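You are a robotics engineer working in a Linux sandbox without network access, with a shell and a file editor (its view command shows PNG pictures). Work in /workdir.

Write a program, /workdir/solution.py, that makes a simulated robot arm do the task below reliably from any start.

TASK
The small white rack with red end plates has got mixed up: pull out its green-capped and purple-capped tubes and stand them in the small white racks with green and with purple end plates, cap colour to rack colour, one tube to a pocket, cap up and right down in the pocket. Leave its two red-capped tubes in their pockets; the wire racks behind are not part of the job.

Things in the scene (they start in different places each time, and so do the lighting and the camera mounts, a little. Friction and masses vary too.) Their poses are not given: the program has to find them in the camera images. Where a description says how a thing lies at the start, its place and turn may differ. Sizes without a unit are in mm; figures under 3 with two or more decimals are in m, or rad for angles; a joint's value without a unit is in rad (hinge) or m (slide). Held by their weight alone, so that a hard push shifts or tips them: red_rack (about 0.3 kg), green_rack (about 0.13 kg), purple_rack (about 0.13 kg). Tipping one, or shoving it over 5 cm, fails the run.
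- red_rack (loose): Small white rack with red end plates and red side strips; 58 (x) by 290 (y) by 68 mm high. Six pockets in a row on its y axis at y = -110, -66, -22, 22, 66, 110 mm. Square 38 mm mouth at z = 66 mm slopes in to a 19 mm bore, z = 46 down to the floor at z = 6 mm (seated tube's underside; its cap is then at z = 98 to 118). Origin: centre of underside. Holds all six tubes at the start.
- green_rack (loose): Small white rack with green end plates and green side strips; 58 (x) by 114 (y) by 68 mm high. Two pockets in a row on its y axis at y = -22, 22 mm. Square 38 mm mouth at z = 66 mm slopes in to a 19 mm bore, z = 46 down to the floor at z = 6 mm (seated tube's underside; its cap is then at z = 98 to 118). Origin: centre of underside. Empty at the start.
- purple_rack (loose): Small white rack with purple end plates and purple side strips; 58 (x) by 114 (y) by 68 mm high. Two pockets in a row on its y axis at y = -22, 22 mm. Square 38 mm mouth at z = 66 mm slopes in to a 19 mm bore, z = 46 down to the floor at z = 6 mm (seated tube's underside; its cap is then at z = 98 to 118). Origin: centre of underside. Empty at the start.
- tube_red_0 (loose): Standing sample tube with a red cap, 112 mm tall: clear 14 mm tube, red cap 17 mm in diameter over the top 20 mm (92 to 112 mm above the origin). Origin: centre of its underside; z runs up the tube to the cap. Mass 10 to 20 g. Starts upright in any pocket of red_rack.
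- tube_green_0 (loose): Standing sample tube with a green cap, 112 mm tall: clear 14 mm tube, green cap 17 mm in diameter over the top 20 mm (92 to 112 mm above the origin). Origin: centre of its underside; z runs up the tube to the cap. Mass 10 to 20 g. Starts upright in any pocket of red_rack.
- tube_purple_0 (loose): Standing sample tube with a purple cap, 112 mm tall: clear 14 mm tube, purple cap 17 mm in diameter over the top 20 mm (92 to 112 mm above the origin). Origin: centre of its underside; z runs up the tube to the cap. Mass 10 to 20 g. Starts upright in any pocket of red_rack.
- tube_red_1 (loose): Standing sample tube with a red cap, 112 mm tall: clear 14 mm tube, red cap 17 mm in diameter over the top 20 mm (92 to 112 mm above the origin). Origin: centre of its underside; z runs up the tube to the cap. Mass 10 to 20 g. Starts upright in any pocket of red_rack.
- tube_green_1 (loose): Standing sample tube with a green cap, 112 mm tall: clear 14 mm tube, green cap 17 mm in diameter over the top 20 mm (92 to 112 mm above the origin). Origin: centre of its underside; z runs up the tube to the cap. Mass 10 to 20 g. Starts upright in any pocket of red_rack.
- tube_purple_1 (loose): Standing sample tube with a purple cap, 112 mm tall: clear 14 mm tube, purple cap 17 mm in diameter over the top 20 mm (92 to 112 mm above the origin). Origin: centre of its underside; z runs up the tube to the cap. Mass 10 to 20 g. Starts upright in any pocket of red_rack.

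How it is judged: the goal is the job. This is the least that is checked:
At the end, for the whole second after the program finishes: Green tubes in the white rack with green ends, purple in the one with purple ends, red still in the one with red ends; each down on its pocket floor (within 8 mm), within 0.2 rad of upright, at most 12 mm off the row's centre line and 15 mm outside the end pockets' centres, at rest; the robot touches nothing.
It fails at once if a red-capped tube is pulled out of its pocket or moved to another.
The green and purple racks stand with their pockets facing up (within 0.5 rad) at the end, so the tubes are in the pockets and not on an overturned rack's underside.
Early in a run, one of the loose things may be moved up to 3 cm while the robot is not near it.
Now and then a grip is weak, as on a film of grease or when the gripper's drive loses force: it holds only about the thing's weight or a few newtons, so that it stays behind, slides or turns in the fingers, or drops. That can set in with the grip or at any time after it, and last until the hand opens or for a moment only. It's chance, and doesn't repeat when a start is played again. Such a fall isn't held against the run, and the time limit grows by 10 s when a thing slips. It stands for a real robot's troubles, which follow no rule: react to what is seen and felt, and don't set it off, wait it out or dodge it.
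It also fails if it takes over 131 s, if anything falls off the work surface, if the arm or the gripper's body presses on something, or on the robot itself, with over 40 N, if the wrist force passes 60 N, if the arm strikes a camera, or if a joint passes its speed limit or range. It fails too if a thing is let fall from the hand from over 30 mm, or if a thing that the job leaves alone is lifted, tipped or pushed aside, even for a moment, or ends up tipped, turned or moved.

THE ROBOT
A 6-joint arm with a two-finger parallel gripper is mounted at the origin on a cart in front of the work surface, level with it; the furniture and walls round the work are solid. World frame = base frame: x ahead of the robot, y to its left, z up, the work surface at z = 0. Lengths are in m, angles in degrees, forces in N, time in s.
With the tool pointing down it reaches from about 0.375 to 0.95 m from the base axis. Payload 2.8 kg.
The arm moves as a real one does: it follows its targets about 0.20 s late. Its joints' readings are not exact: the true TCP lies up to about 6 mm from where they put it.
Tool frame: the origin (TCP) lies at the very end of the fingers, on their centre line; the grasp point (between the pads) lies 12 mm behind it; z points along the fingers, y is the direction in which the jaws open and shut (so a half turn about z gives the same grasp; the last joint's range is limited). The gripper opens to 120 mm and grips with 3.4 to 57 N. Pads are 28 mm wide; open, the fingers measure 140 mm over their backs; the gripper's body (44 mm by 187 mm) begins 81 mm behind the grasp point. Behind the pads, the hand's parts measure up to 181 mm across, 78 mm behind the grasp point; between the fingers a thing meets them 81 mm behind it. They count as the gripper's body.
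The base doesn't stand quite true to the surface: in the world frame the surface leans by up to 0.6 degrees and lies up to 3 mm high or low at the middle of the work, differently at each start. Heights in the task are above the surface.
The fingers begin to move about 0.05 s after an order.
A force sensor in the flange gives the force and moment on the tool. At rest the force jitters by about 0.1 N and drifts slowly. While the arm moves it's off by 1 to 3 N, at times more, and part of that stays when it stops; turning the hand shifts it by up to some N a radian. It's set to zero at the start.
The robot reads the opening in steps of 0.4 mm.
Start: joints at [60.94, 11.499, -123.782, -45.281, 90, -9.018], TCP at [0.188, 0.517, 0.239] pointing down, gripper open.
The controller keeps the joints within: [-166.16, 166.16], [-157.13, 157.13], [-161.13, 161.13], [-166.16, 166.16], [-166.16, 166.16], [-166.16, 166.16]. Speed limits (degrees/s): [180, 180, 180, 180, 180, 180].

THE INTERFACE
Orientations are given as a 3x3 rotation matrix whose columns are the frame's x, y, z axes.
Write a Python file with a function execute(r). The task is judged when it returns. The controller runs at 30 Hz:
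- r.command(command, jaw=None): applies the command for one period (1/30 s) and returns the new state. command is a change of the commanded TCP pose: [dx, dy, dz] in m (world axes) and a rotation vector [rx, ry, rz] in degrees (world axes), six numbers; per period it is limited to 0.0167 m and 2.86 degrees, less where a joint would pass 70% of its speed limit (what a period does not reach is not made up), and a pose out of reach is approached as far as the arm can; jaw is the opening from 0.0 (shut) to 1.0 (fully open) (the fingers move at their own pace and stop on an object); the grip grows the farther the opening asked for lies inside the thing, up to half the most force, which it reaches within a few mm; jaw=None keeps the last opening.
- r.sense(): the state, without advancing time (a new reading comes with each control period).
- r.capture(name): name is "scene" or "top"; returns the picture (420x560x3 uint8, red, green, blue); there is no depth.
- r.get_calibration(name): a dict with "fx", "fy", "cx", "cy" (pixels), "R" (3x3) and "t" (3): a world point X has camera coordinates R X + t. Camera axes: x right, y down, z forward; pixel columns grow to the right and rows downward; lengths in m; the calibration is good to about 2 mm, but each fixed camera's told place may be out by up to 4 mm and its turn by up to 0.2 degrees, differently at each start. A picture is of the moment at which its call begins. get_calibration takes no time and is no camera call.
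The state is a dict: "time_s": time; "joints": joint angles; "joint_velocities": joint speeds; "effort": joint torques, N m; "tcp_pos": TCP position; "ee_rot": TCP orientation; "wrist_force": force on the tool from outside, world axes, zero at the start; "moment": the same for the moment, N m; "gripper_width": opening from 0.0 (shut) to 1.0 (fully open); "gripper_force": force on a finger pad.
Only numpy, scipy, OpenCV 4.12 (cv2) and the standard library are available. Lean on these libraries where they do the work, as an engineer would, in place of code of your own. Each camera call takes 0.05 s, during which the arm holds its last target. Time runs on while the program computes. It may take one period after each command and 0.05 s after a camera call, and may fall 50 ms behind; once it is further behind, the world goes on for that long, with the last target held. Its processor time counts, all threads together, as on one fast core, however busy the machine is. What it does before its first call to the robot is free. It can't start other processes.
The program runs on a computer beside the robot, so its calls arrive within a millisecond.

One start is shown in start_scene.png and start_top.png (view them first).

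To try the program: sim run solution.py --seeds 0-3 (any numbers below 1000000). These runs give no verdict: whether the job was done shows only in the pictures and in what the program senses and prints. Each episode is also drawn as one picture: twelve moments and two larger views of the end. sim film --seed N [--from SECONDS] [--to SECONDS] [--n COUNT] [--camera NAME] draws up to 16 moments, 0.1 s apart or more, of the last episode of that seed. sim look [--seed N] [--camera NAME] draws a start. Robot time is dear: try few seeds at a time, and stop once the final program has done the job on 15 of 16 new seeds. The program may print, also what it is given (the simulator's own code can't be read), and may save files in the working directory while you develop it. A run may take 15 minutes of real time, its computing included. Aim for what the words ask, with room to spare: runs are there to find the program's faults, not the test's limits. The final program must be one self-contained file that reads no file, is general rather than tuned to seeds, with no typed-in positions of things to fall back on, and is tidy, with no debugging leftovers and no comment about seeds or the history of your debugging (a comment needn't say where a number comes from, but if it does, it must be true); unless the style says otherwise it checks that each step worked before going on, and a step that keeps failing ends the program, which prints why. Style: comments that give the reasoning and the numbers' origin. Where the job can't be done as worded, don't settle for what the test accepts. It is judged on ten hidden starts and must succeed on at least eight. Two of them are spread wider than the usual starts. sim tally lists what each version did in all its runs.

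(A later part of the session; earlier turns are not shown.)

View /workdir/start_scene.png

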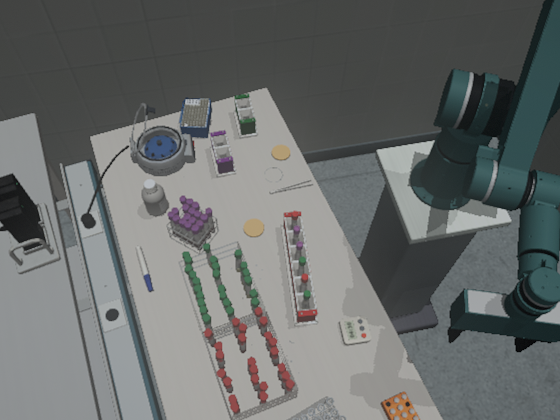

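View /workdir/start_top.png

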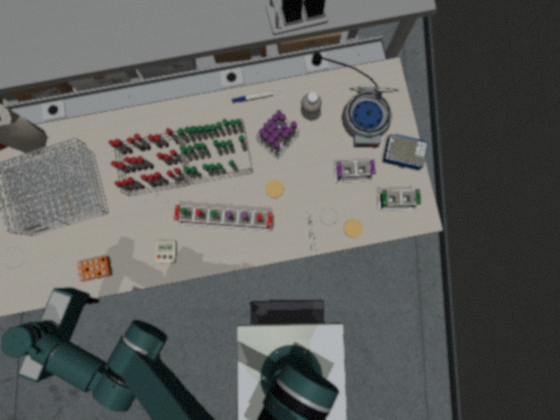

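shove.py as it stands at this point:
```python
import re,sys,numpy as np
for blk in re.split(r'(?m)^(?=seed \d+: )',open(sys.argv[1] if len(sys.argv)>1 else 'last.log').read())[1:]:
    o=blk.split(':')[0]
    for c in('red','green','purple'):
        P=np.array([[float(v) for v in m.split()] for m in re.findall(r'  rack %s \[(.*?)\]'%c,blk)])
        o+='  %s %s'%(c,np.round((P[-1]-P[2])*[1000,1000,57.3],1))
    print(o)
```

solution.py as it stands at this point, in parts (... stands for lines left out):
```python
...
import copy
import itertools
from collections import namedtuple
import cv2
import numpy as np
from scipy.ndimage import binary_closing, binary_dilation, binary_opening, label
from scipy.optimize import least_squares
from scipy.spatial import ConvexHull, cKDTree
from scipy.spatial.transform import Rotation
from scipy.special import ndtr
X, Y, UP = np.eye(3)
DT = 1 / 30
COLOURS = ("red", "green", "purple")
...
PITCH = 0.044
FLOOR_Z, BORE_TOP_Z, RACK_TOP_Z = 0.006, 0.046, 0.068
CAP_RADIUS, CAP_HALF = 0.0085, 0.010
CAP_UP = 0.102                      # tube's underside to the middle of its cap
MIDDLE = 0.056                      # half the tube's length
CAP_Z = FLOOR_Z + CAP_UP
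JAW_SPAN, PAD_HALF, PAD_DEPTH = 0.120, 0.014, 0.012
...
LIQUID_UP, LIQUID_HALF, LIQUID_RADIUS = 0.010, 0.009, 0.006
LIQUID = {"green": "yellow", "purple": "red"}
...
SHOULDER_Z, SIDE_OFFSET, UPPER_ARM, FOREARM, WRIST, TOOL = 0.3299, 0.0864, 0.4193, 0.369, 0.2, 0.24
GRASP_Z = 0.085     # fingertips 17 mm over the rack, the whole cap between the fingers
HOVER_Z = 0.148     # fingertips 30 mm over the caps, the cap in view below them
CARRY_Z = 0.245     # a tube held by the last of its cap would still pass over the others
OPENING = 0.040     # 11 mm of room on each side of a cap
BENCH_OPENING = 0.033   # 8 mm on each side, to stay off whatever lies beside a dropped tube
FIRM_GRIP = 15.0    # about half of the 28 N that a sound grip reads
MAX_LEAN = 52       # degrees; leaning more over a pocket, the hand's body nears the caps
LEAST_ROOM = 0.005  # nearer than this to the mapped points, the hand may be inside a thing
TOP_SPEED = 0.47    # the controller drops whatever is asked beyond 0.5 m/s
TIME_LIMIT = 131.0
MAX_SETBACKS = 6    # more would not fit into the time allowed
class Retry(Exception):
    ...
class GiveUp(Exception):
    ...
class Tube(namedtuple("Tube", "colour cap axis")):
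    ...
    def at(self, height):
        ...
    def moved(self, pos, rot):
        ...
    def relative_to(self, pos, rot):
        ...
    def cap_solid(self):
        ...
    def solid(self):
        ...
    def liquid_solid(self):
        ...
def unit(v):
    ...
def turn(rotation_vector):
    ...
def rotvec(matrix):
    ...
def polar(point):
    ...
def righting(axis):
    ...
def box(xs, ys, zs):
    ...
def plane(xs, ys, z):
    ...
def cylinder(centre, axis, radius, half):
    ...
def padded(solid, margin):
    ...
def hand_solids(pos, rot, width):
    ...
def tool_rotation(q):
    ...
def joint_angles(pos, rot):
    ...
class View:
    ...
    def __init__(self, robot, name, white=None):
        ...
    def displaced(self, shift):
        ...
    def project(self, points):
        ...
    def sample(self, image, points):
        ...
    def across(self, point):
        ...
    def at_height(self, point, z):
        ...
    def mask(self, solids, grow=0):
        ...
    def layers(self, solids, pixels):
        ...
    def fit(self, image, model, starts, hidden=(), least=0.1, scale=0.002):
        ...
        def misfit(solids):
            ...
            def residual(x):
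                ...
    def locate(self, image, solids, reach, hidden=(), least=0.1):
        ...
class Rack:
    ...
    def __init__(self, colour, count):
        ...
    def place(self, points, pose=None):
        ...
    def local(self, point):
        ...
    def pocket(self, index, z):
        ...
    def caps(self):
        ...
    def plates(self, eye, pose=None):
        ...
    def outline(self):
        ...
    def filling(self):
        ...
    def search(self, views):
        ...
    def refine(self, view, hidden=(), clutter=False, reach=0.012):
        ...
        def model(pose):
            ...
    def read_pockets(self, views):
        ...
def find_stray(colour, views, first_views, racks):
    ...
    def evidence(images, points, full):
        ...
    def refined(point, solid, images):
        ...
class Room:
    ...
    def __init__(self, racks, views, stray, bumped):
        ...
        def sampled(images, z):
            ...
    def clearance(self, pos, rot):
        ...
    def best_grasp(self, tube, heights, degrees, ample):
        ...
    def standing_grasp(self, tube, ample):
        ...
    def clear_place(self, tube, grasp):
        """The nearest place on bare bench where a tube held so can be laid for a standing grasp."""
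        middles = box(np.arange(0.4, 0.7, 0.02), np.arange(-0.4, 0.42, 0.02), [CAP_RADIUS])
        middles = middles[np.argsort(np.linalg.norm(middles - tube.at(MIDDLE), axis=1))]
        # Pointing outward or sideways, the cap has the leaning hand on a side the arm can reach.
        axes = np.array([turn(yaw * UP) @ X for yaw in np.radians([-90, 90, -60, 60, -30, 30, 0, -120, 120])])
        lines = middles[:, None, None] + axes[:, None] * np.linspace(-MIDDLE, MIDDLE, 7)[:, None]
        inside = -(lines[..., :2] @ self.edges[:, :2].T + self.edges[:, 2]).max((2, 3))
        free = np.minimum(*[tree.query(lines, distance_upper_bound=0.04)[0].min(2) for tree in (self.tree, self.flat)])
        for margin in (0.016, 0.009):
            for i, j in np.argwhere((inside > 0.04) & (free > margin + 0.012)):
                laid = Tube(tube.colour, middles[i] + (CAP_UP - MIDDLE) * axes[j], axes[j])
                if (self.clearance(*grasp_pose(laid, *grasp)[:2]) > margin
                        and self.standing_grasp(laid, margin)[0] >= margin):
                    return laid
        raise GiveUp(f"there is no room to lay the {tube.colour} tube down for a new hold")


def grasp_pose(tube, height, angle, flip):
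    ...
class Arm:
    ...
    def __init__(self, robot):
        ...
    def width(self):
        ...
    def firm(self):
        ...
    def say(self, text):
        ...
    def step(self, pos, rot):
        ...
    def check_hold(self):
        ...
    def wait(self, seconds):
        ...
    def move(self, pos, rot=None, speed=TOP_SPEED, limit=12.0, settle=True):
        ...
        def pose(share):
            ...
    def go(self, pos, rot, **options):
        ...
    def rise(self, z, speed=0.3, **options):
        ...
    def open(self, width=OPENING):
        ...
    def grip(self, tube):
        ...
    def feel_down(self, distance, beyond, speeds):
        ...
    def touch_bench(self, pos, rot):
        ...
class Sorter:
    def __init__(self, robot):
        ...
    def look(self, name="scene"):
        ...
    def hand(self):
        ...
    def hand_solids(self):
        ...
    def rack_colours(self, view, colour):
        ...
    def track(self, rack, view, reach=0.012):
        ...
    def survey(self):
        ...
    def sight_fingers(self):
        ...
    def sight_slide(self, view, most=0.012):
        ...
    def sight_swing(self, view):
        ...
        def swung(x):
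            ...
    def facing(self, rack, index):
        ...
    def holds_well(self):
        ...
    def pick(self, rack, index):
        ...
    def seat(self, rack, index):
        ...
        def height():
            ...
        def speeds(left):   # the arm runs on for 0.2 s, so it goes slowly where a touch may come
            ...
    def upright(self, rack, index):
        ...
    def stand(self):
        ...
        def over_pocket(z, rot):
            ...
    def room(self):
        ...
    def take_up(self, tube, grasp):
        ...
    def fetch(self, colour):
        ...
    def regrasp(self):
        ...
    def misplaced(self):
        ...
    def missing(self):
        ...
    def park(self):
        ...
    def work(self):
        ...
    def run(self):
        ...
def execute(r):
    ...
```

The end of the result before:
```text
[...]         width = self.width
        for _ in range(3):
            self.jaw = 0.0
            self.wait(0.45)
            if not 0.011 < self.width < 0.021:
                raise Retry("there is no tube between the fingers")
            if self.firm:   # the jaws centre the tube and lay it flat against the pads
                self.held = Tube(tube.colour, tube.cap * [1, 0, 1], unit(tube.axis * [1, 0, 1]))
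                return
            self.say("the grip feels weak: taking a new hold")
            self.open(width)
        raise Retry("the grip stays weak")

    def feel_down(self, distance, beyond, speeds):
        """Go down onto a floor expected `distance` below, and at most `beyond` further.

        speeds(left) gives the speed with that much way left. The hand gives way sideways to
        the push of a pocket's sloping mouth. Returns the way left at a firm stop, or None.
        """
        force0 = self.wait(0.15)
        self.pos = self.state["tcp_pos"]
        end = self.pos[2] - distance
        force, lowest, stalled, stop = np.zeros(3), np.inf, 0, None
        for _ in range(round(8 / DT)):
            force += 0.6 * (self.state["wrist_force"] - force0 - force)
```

```bash
cd /workdir; python3 - <<'E'
for f in('solution.py','dev_solution.py'):
    s=open(f).read()
    a="        free = np.minimum(*[tree.query(lines, distance_upper_bound=0.04)[0].min(2) for tree in (self.tree, self.flat)])\n"
    assert a in s
    open(f,'w').write(s.replace(a,"        free = np.minimum(*[tree.query(lines, distance_upper_bound=0.04)[0].min(2)\n                            for tree in (self.tree, self.flat)])\n"))
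E
sim run solution.py --seeds 1000-1015 > final.log; grep -v -E "taking a [gp]|printed|drawn|  0.0 s" final.log
cat > mont.py <<'E'
import re,cv2,numpy as np,sys
T=[]
for sd,f in re.findall(r'seed (\d+) drawn, picture: (\S+)',open(sys.argv[1]).read()):
    im=cv2.imread(f)[-450:,600:][70:400,170:400]; im=cv2.resize(im,None,fx=2,fy=2,interpolation=cv2.INTER_CUBIC); cv2.putText(im,sd,(5,25),0,.8,(0,255,255),2); T.append(im)
while len(T)%8: T.append(T[0]*0)
for k in range(0,len(T),8): cv2.imwrite('/tmp/m%d.png'%(k//8),np.vstack([np.hstack(T[i:i+4]) for i in (k,k+4)]))
E
python3 mont.py final.log
```

View /tmp/m0.png

View /tmp/m1.png

```text
seed 1000: ran (76.05 s, 2.48 s of it while the program computed)
  peaks (forces smoothed over 0.04 s; joint_speed as a share of its limit): {'wrist_N': 9.58, 'joint_speed': 0.32}
     74.3 s: red rack [None, 'red', 'red', None, None, None], green rack ['green', 'green'], purple rack ['purple', 'purple']
     74.3 s: all four tubes stand in the racks of their colour
seed 1001: ran (70.78 s, 2.41 s of it while the program computed)
  peaks (forces smoothed over 0.04 s; joint_speed as a share of its limit): {'wrist_N': 9.62, 'joint_speed': 0.36}
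     69.1 s: red rack [None, None, None, 'red', 'red', None], green rack ['green', 'green'], purple rack ['purple', 'purple']
     69.1 s: all four tubes stand in the racks of their colour
seed 1002: ran (74.64 s, 2.34 s of it while the program computed)
  peaks (forces smoothed over 0.04 s; joint_speed as a share of its limit): {'wrist_N': 9.74, 'joint_speed': 0.33}
     21.9 s: the grip feels weak: taking a new hold
     72.9 s: red rack ['red', None, None, None, None, 'red'], green rack ['green', 'green'], purple rack ['purple', 'purple']
     72.9 s: all four tubes stand in the racks of their colour
seed 1003: ran (79.54 s, 2.51 s of it while the program computed)
  peaks (forces smoothed over 0.04 s; joint_speed as a share of its limit): {'wrist_N': 8.39, 'joint_speed': 0.32}
     58.2 s: the grip feels weak: taking a new hold
     77.8 s: red rack ['red', None, 'red', None, None, None], green rack ['green', 'green'], purple rack ['purple', 'purple']
     77.8 s: all four tubes stand in the racks of their colour
seed 1004: ran (72.6 s, 2.37 s of it while the program computed)
  peaks (forces smoothed over 0.04 s; joint_speed as a share of its limit): {'wrist_N': 9.05, 'joint_speed': 0.31}
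     21.6 s: the grip feels weak: taking a new hold
     70.8 s: red rack ['red', None, None, 'red', None, None], green rack ['green', 'green'], purple rack ['purple', 'purple']
     70.8 s: all four tubes stand in the racks of their colour
seed 1005: ran (72.78 s, 2.45 s of it while the program computed)
  peaks (forces smoothed over 0.04 s; joint_speed as a share of its limit): {'wrist_N': 8.66, 'joint_speed': 0.3}
     71.1 s: red rack ['red', None, None, 'red', None, None], green rack ['green', 'green'], purple rack ['purple', 'purple']
     71.1 s: all four tubes stand in the racks of their colour
seed 1006: ran (72.85 s, 2.52 s of it while the program computed)
  peaks (forces smoothed over 0.04 s; joint_speed as a share of its limit): {'wrist_N': 8.34, 'joint_speed': 0.32}
     71.1 s: red rack ['red', None, None, 'red', None, None], green rack ['green', 'green'], purple rack ['purple', 'purple']
     71.1 s: all four tubes stand in the racks of their colour
seed 1007: ran (73.97 s, 2.53 s of it while the program computed)
  peaks (forces smoothed over 0.04 s; joint_speed as a share of its limit): {'wrist_N': 8.13, 'joint_speed': 0.3}
     54.8 s: the grip feels weak: taking a new hold
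     72.2 s: red rack [None, None, None, None, 'red', 'red'], green rack ['green', 'green'], purple rack ['purple', 'purple']
     72.2 s: all four tubes stand in the racks of their colour
seed 1008: ran (73.73 s, 2.37 s of it while the program computed)
  peaks (forces smoothed over 0.04 s; joint_speed as a share of its limit): {'wrist_N': 8.96, 'joint_speed': 0.34}
     72.0 s: red rack ['red', None, None, 'red', None, None], green rack ['green', 'green'], purple rack ['purple', 'purple']
     72.0 s: all four tubes stand in the racks of their colour
seed 1009: ran (78.26 s, 2.59 s of it while the program computed)
  peaks (forces smoothed over 0.04 s; joint_speed as a share of its limit): {'wrist_N': 8.92, 'joint_speed': 0.35}
     76.5 s: red rack [None, 'red', None, None, None, 'red'], green rack ['green', 'green'], purple rack ['purple', 'purple']
     76.5 s: all four tubes stand in the racks of their colour
seed 1010: ran (75.23 s, 2.59 s of it while the program computed)
  peaks (forces smoothed over 0.04 s; joint_speed as a share of its limit): {'wrist_N': 9.29, 'joint_speed': 0.34}
     73.4 s: red rack [None, 'red', None, 'red', None, None], green rack ['green', 'green'], purple rack ['purple', 'purple']
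     73.4 s: all four tubes stand in the racks of their colour
seed 1011: ran (75.99 s, 2.42 s of it while the program computed)
  peaks (forces smoothed over 0.04 s; joint_speed as a share of its limit): {'wrist_N': 8.95, 'joint_speed': 0.41}
     39.1 s: the grip feels weak: taking a new hold
     74.3 s: red rack [None, None, 'red', None, None, 'red'], green rack ['green', 'green'], purple rack ['purple', 'purple']
     74.3 s: all four tubes stand in the racks of their colour
seed 1012: ran (73.18 s, 2.42 s of it while the program computed)
  peaks (forces smoothed over 0.04 s; joint_speed as a share of its limit): {'wrist_N': 9.54, 'joint_speed': 0.32}
     71.4 s: red rack ['red', None, 'red', None, None, None], green rack ['green', 'green'], purple rack ['purple', 'purple']
     71.4 s: all four tubes stand in the racks of their colour
seed 1013: ran (74.26 s, 2.49 s of it while the program computed)
  peaks (forces smoothed over 0.04 s; joint_speed as a share of its limit): {'wrist_N': 8.21, 'joint_speed': 0.3}
     56.7 s: the grip feels weak: taking a new hold
     72.5 s: red rack [None, 'red', None, None, 'red', None], green rack ['green', 'green'], purple rack ['purple', 'purple']
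     72.5 s: all four tubes stand in the racks of their colour
seed 1014: ran (73.53 s, 2.69 s of it while the program computed)
  peaks (forces smoothed over 0.04 s; joint_speed as a share of its limit): {'wrist_N': 10.17, 'joint_speed': 0.34}
     71.8 s: red rack [None, None, None, 'red', None, 'red'], green rack ['green', 'green'], purple rack ['purple', 'purple']
     71.8 s: all four tubes stand in the racks of their colour
seed 1015: ran (75.83 s, 2.39 s of it while the program computed)
  peaks (forces smoothed over 0.04 s; joint_speed as a share of its limit): {'wrist_N': 9.16, 'joint_speed': 0.33}
      6.3 s: the grip feels weak: taking a new hold
     74.1 s: red rack [None, 'red', None, None, None, 'red'], green rack ['green', 'green'], purple rack ['purple', 'purple']
     74.1 s: all four tubes stand in the racks of their colour
16 run
```

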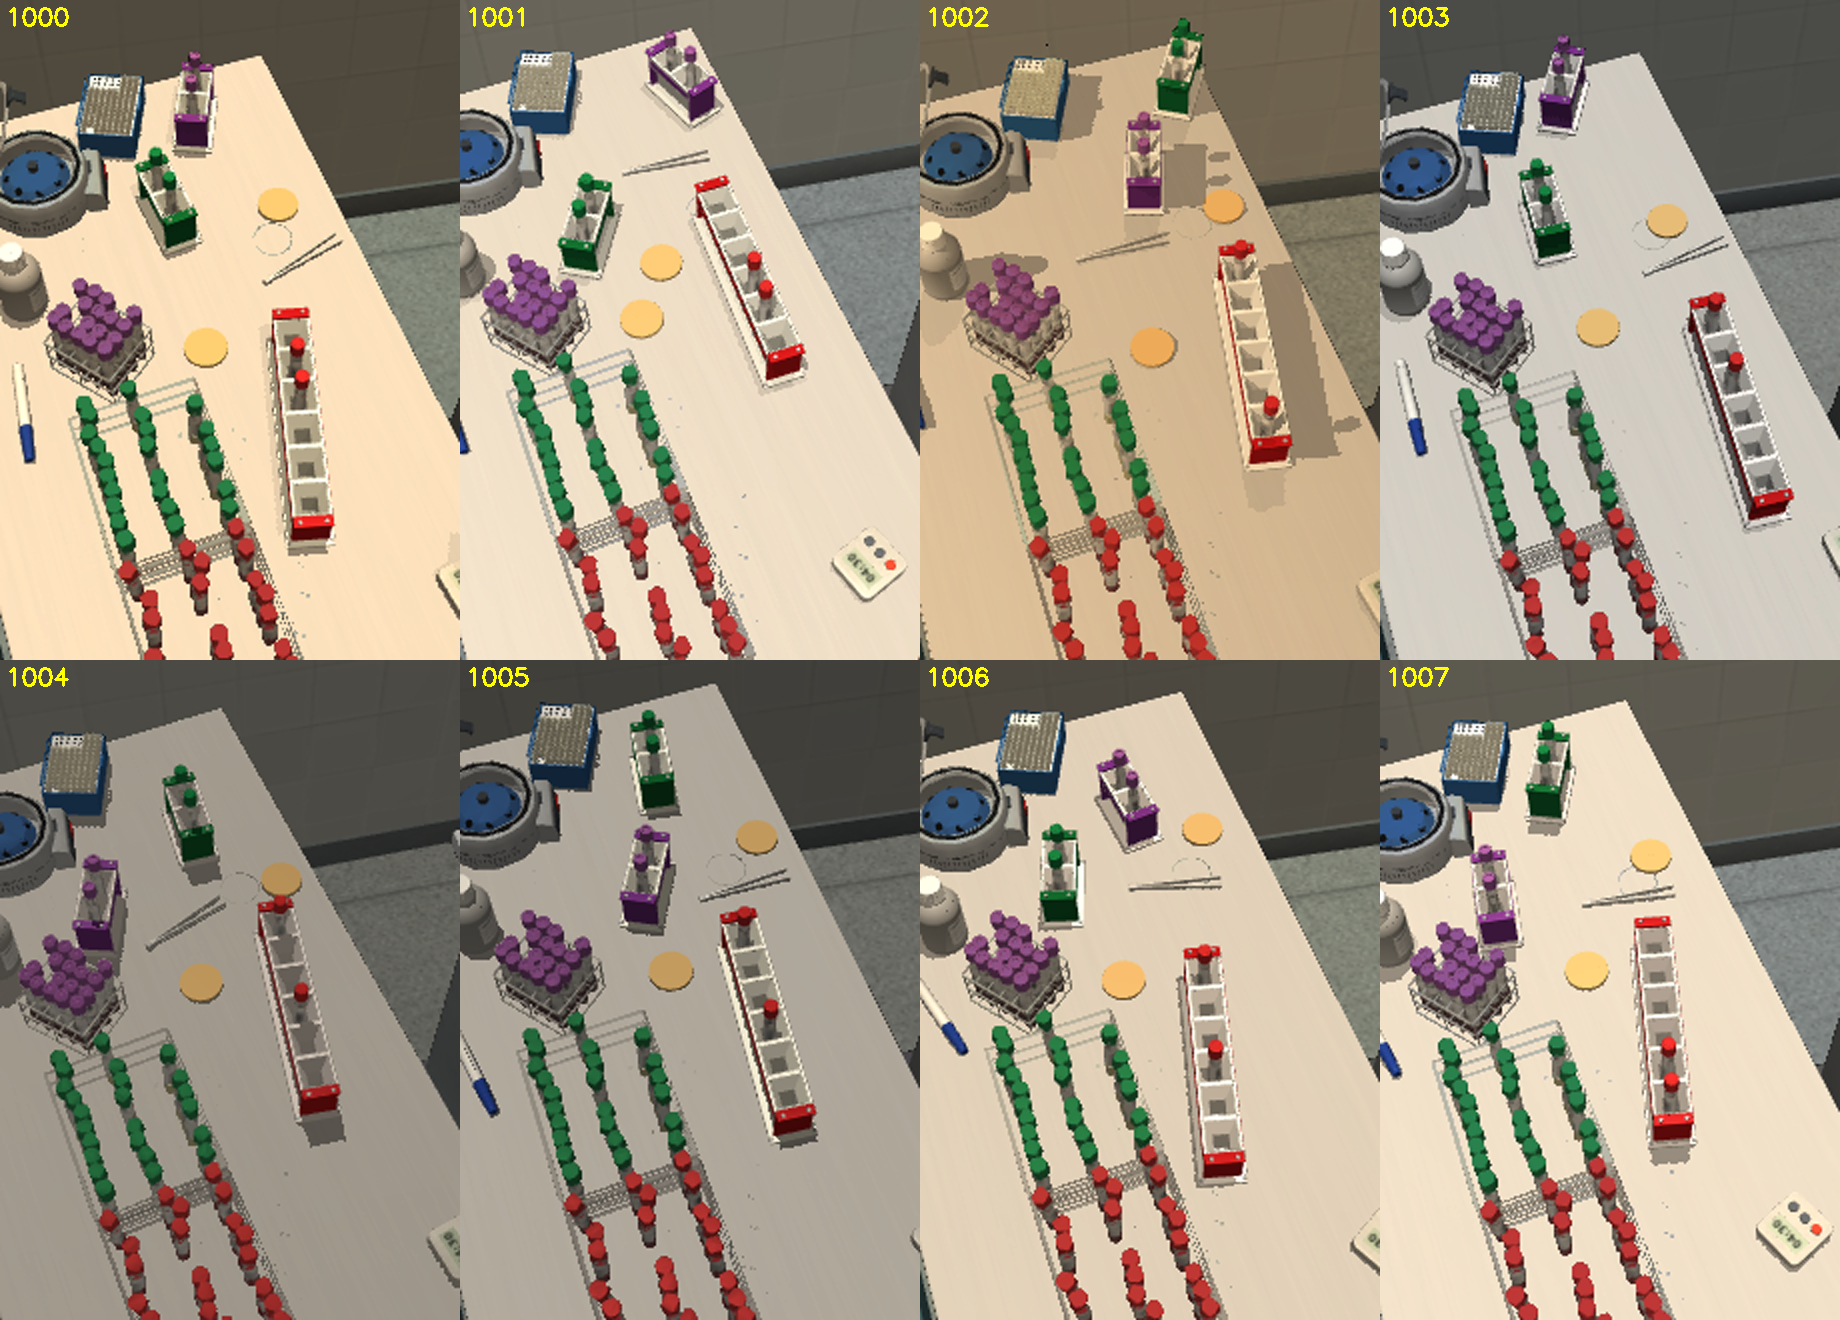

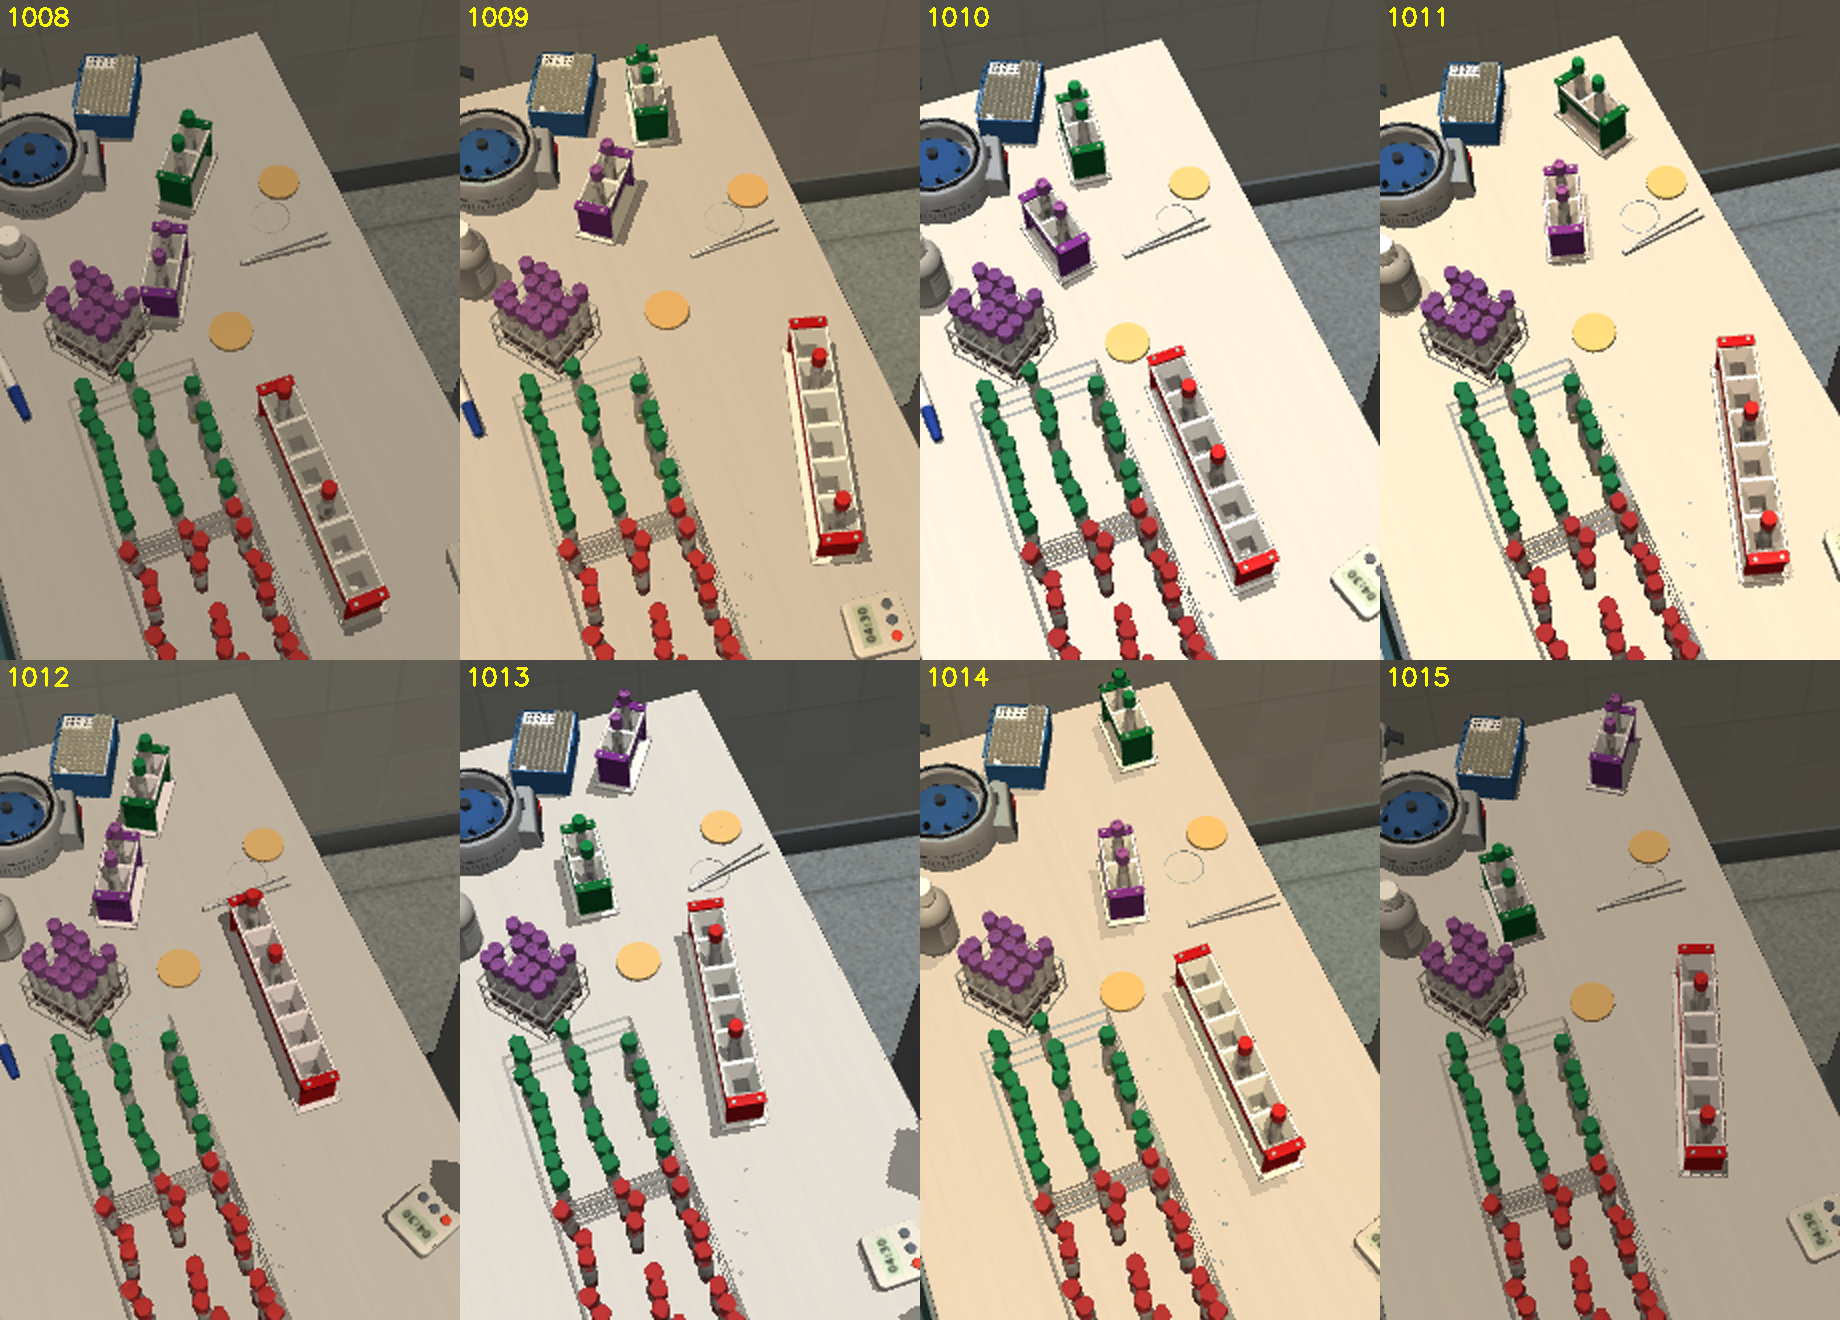

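```bash
cd /workdir; python3 - <<'E'
import re
ok=0
for b in re.split(r'(?m)^(?=seed \d+: )',open('final.log').read())[1:]:
    L=[[i for i,t in enumerate(eval(m)) if t=='red'] for m in re.findall(r'red rack (\[.*?\])',b)]; ok+=L[0]==L[-1] and len(L[0])==2
print('reds unchanged in',ok)
E
sim tally solution.py | tail -8; grep -n -i -E "DEV|seed|pickle|open\(['\"]" solution.py; mkdir -p dev; mv $(ls | grep -v -E '^(solution.py|start_.*png|pics|dev)$') dev/; ls
```

```text
reds unchanged in 16
version 3, dev.py: 3 runs, on seeds 0-2; peak wrist force 18 N, highest fall 0 mm, largest shift of a thing to be left alone 11 mm
version 4, dev.py: 2 runs, on seeds 3-4; peak wrist force 28 N, highest fall 140 mm, largest shift of a thing to be left alone 4 mm
version 5, dev.py: 4 runs, on seeds 4-7; peak wrist force 15 N, highest fall 142 mm, largest shift of a thing to be left alone 3 mm
version 6, dev.py: 8 runs, on seeds 100-107; peak wrist force 11 N, highest fall 1 mm, largest shift of a thing to be left alone 3 mm
version 7, dev.py: 4 runs, on seeds 7-10; peak wrist force 64 N, highest fall 116 mm, largest shift of a thing to be left alone 0 mm
version 8, dev.py: 4 runs, on seeds 11-14; peak wrist force 17 N, highest fall 142 mm, largest shift of a thing to be left alone 6 mm
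version 9, dev.py: 3 runs, on seeds 12,101-102; peak wrist force 10 N, highest fall 1 mm, largest shift of a thing to be left alone 1 mm
version 10, solution.py as it stands: 16 runs, on seeds 1000-1015; peak wrist force 10 N, highest fall 1 mm, largest shift of a thing to be left alone 0 mm
dev
pics
solution.py
start_scene.png
start_top.png
```

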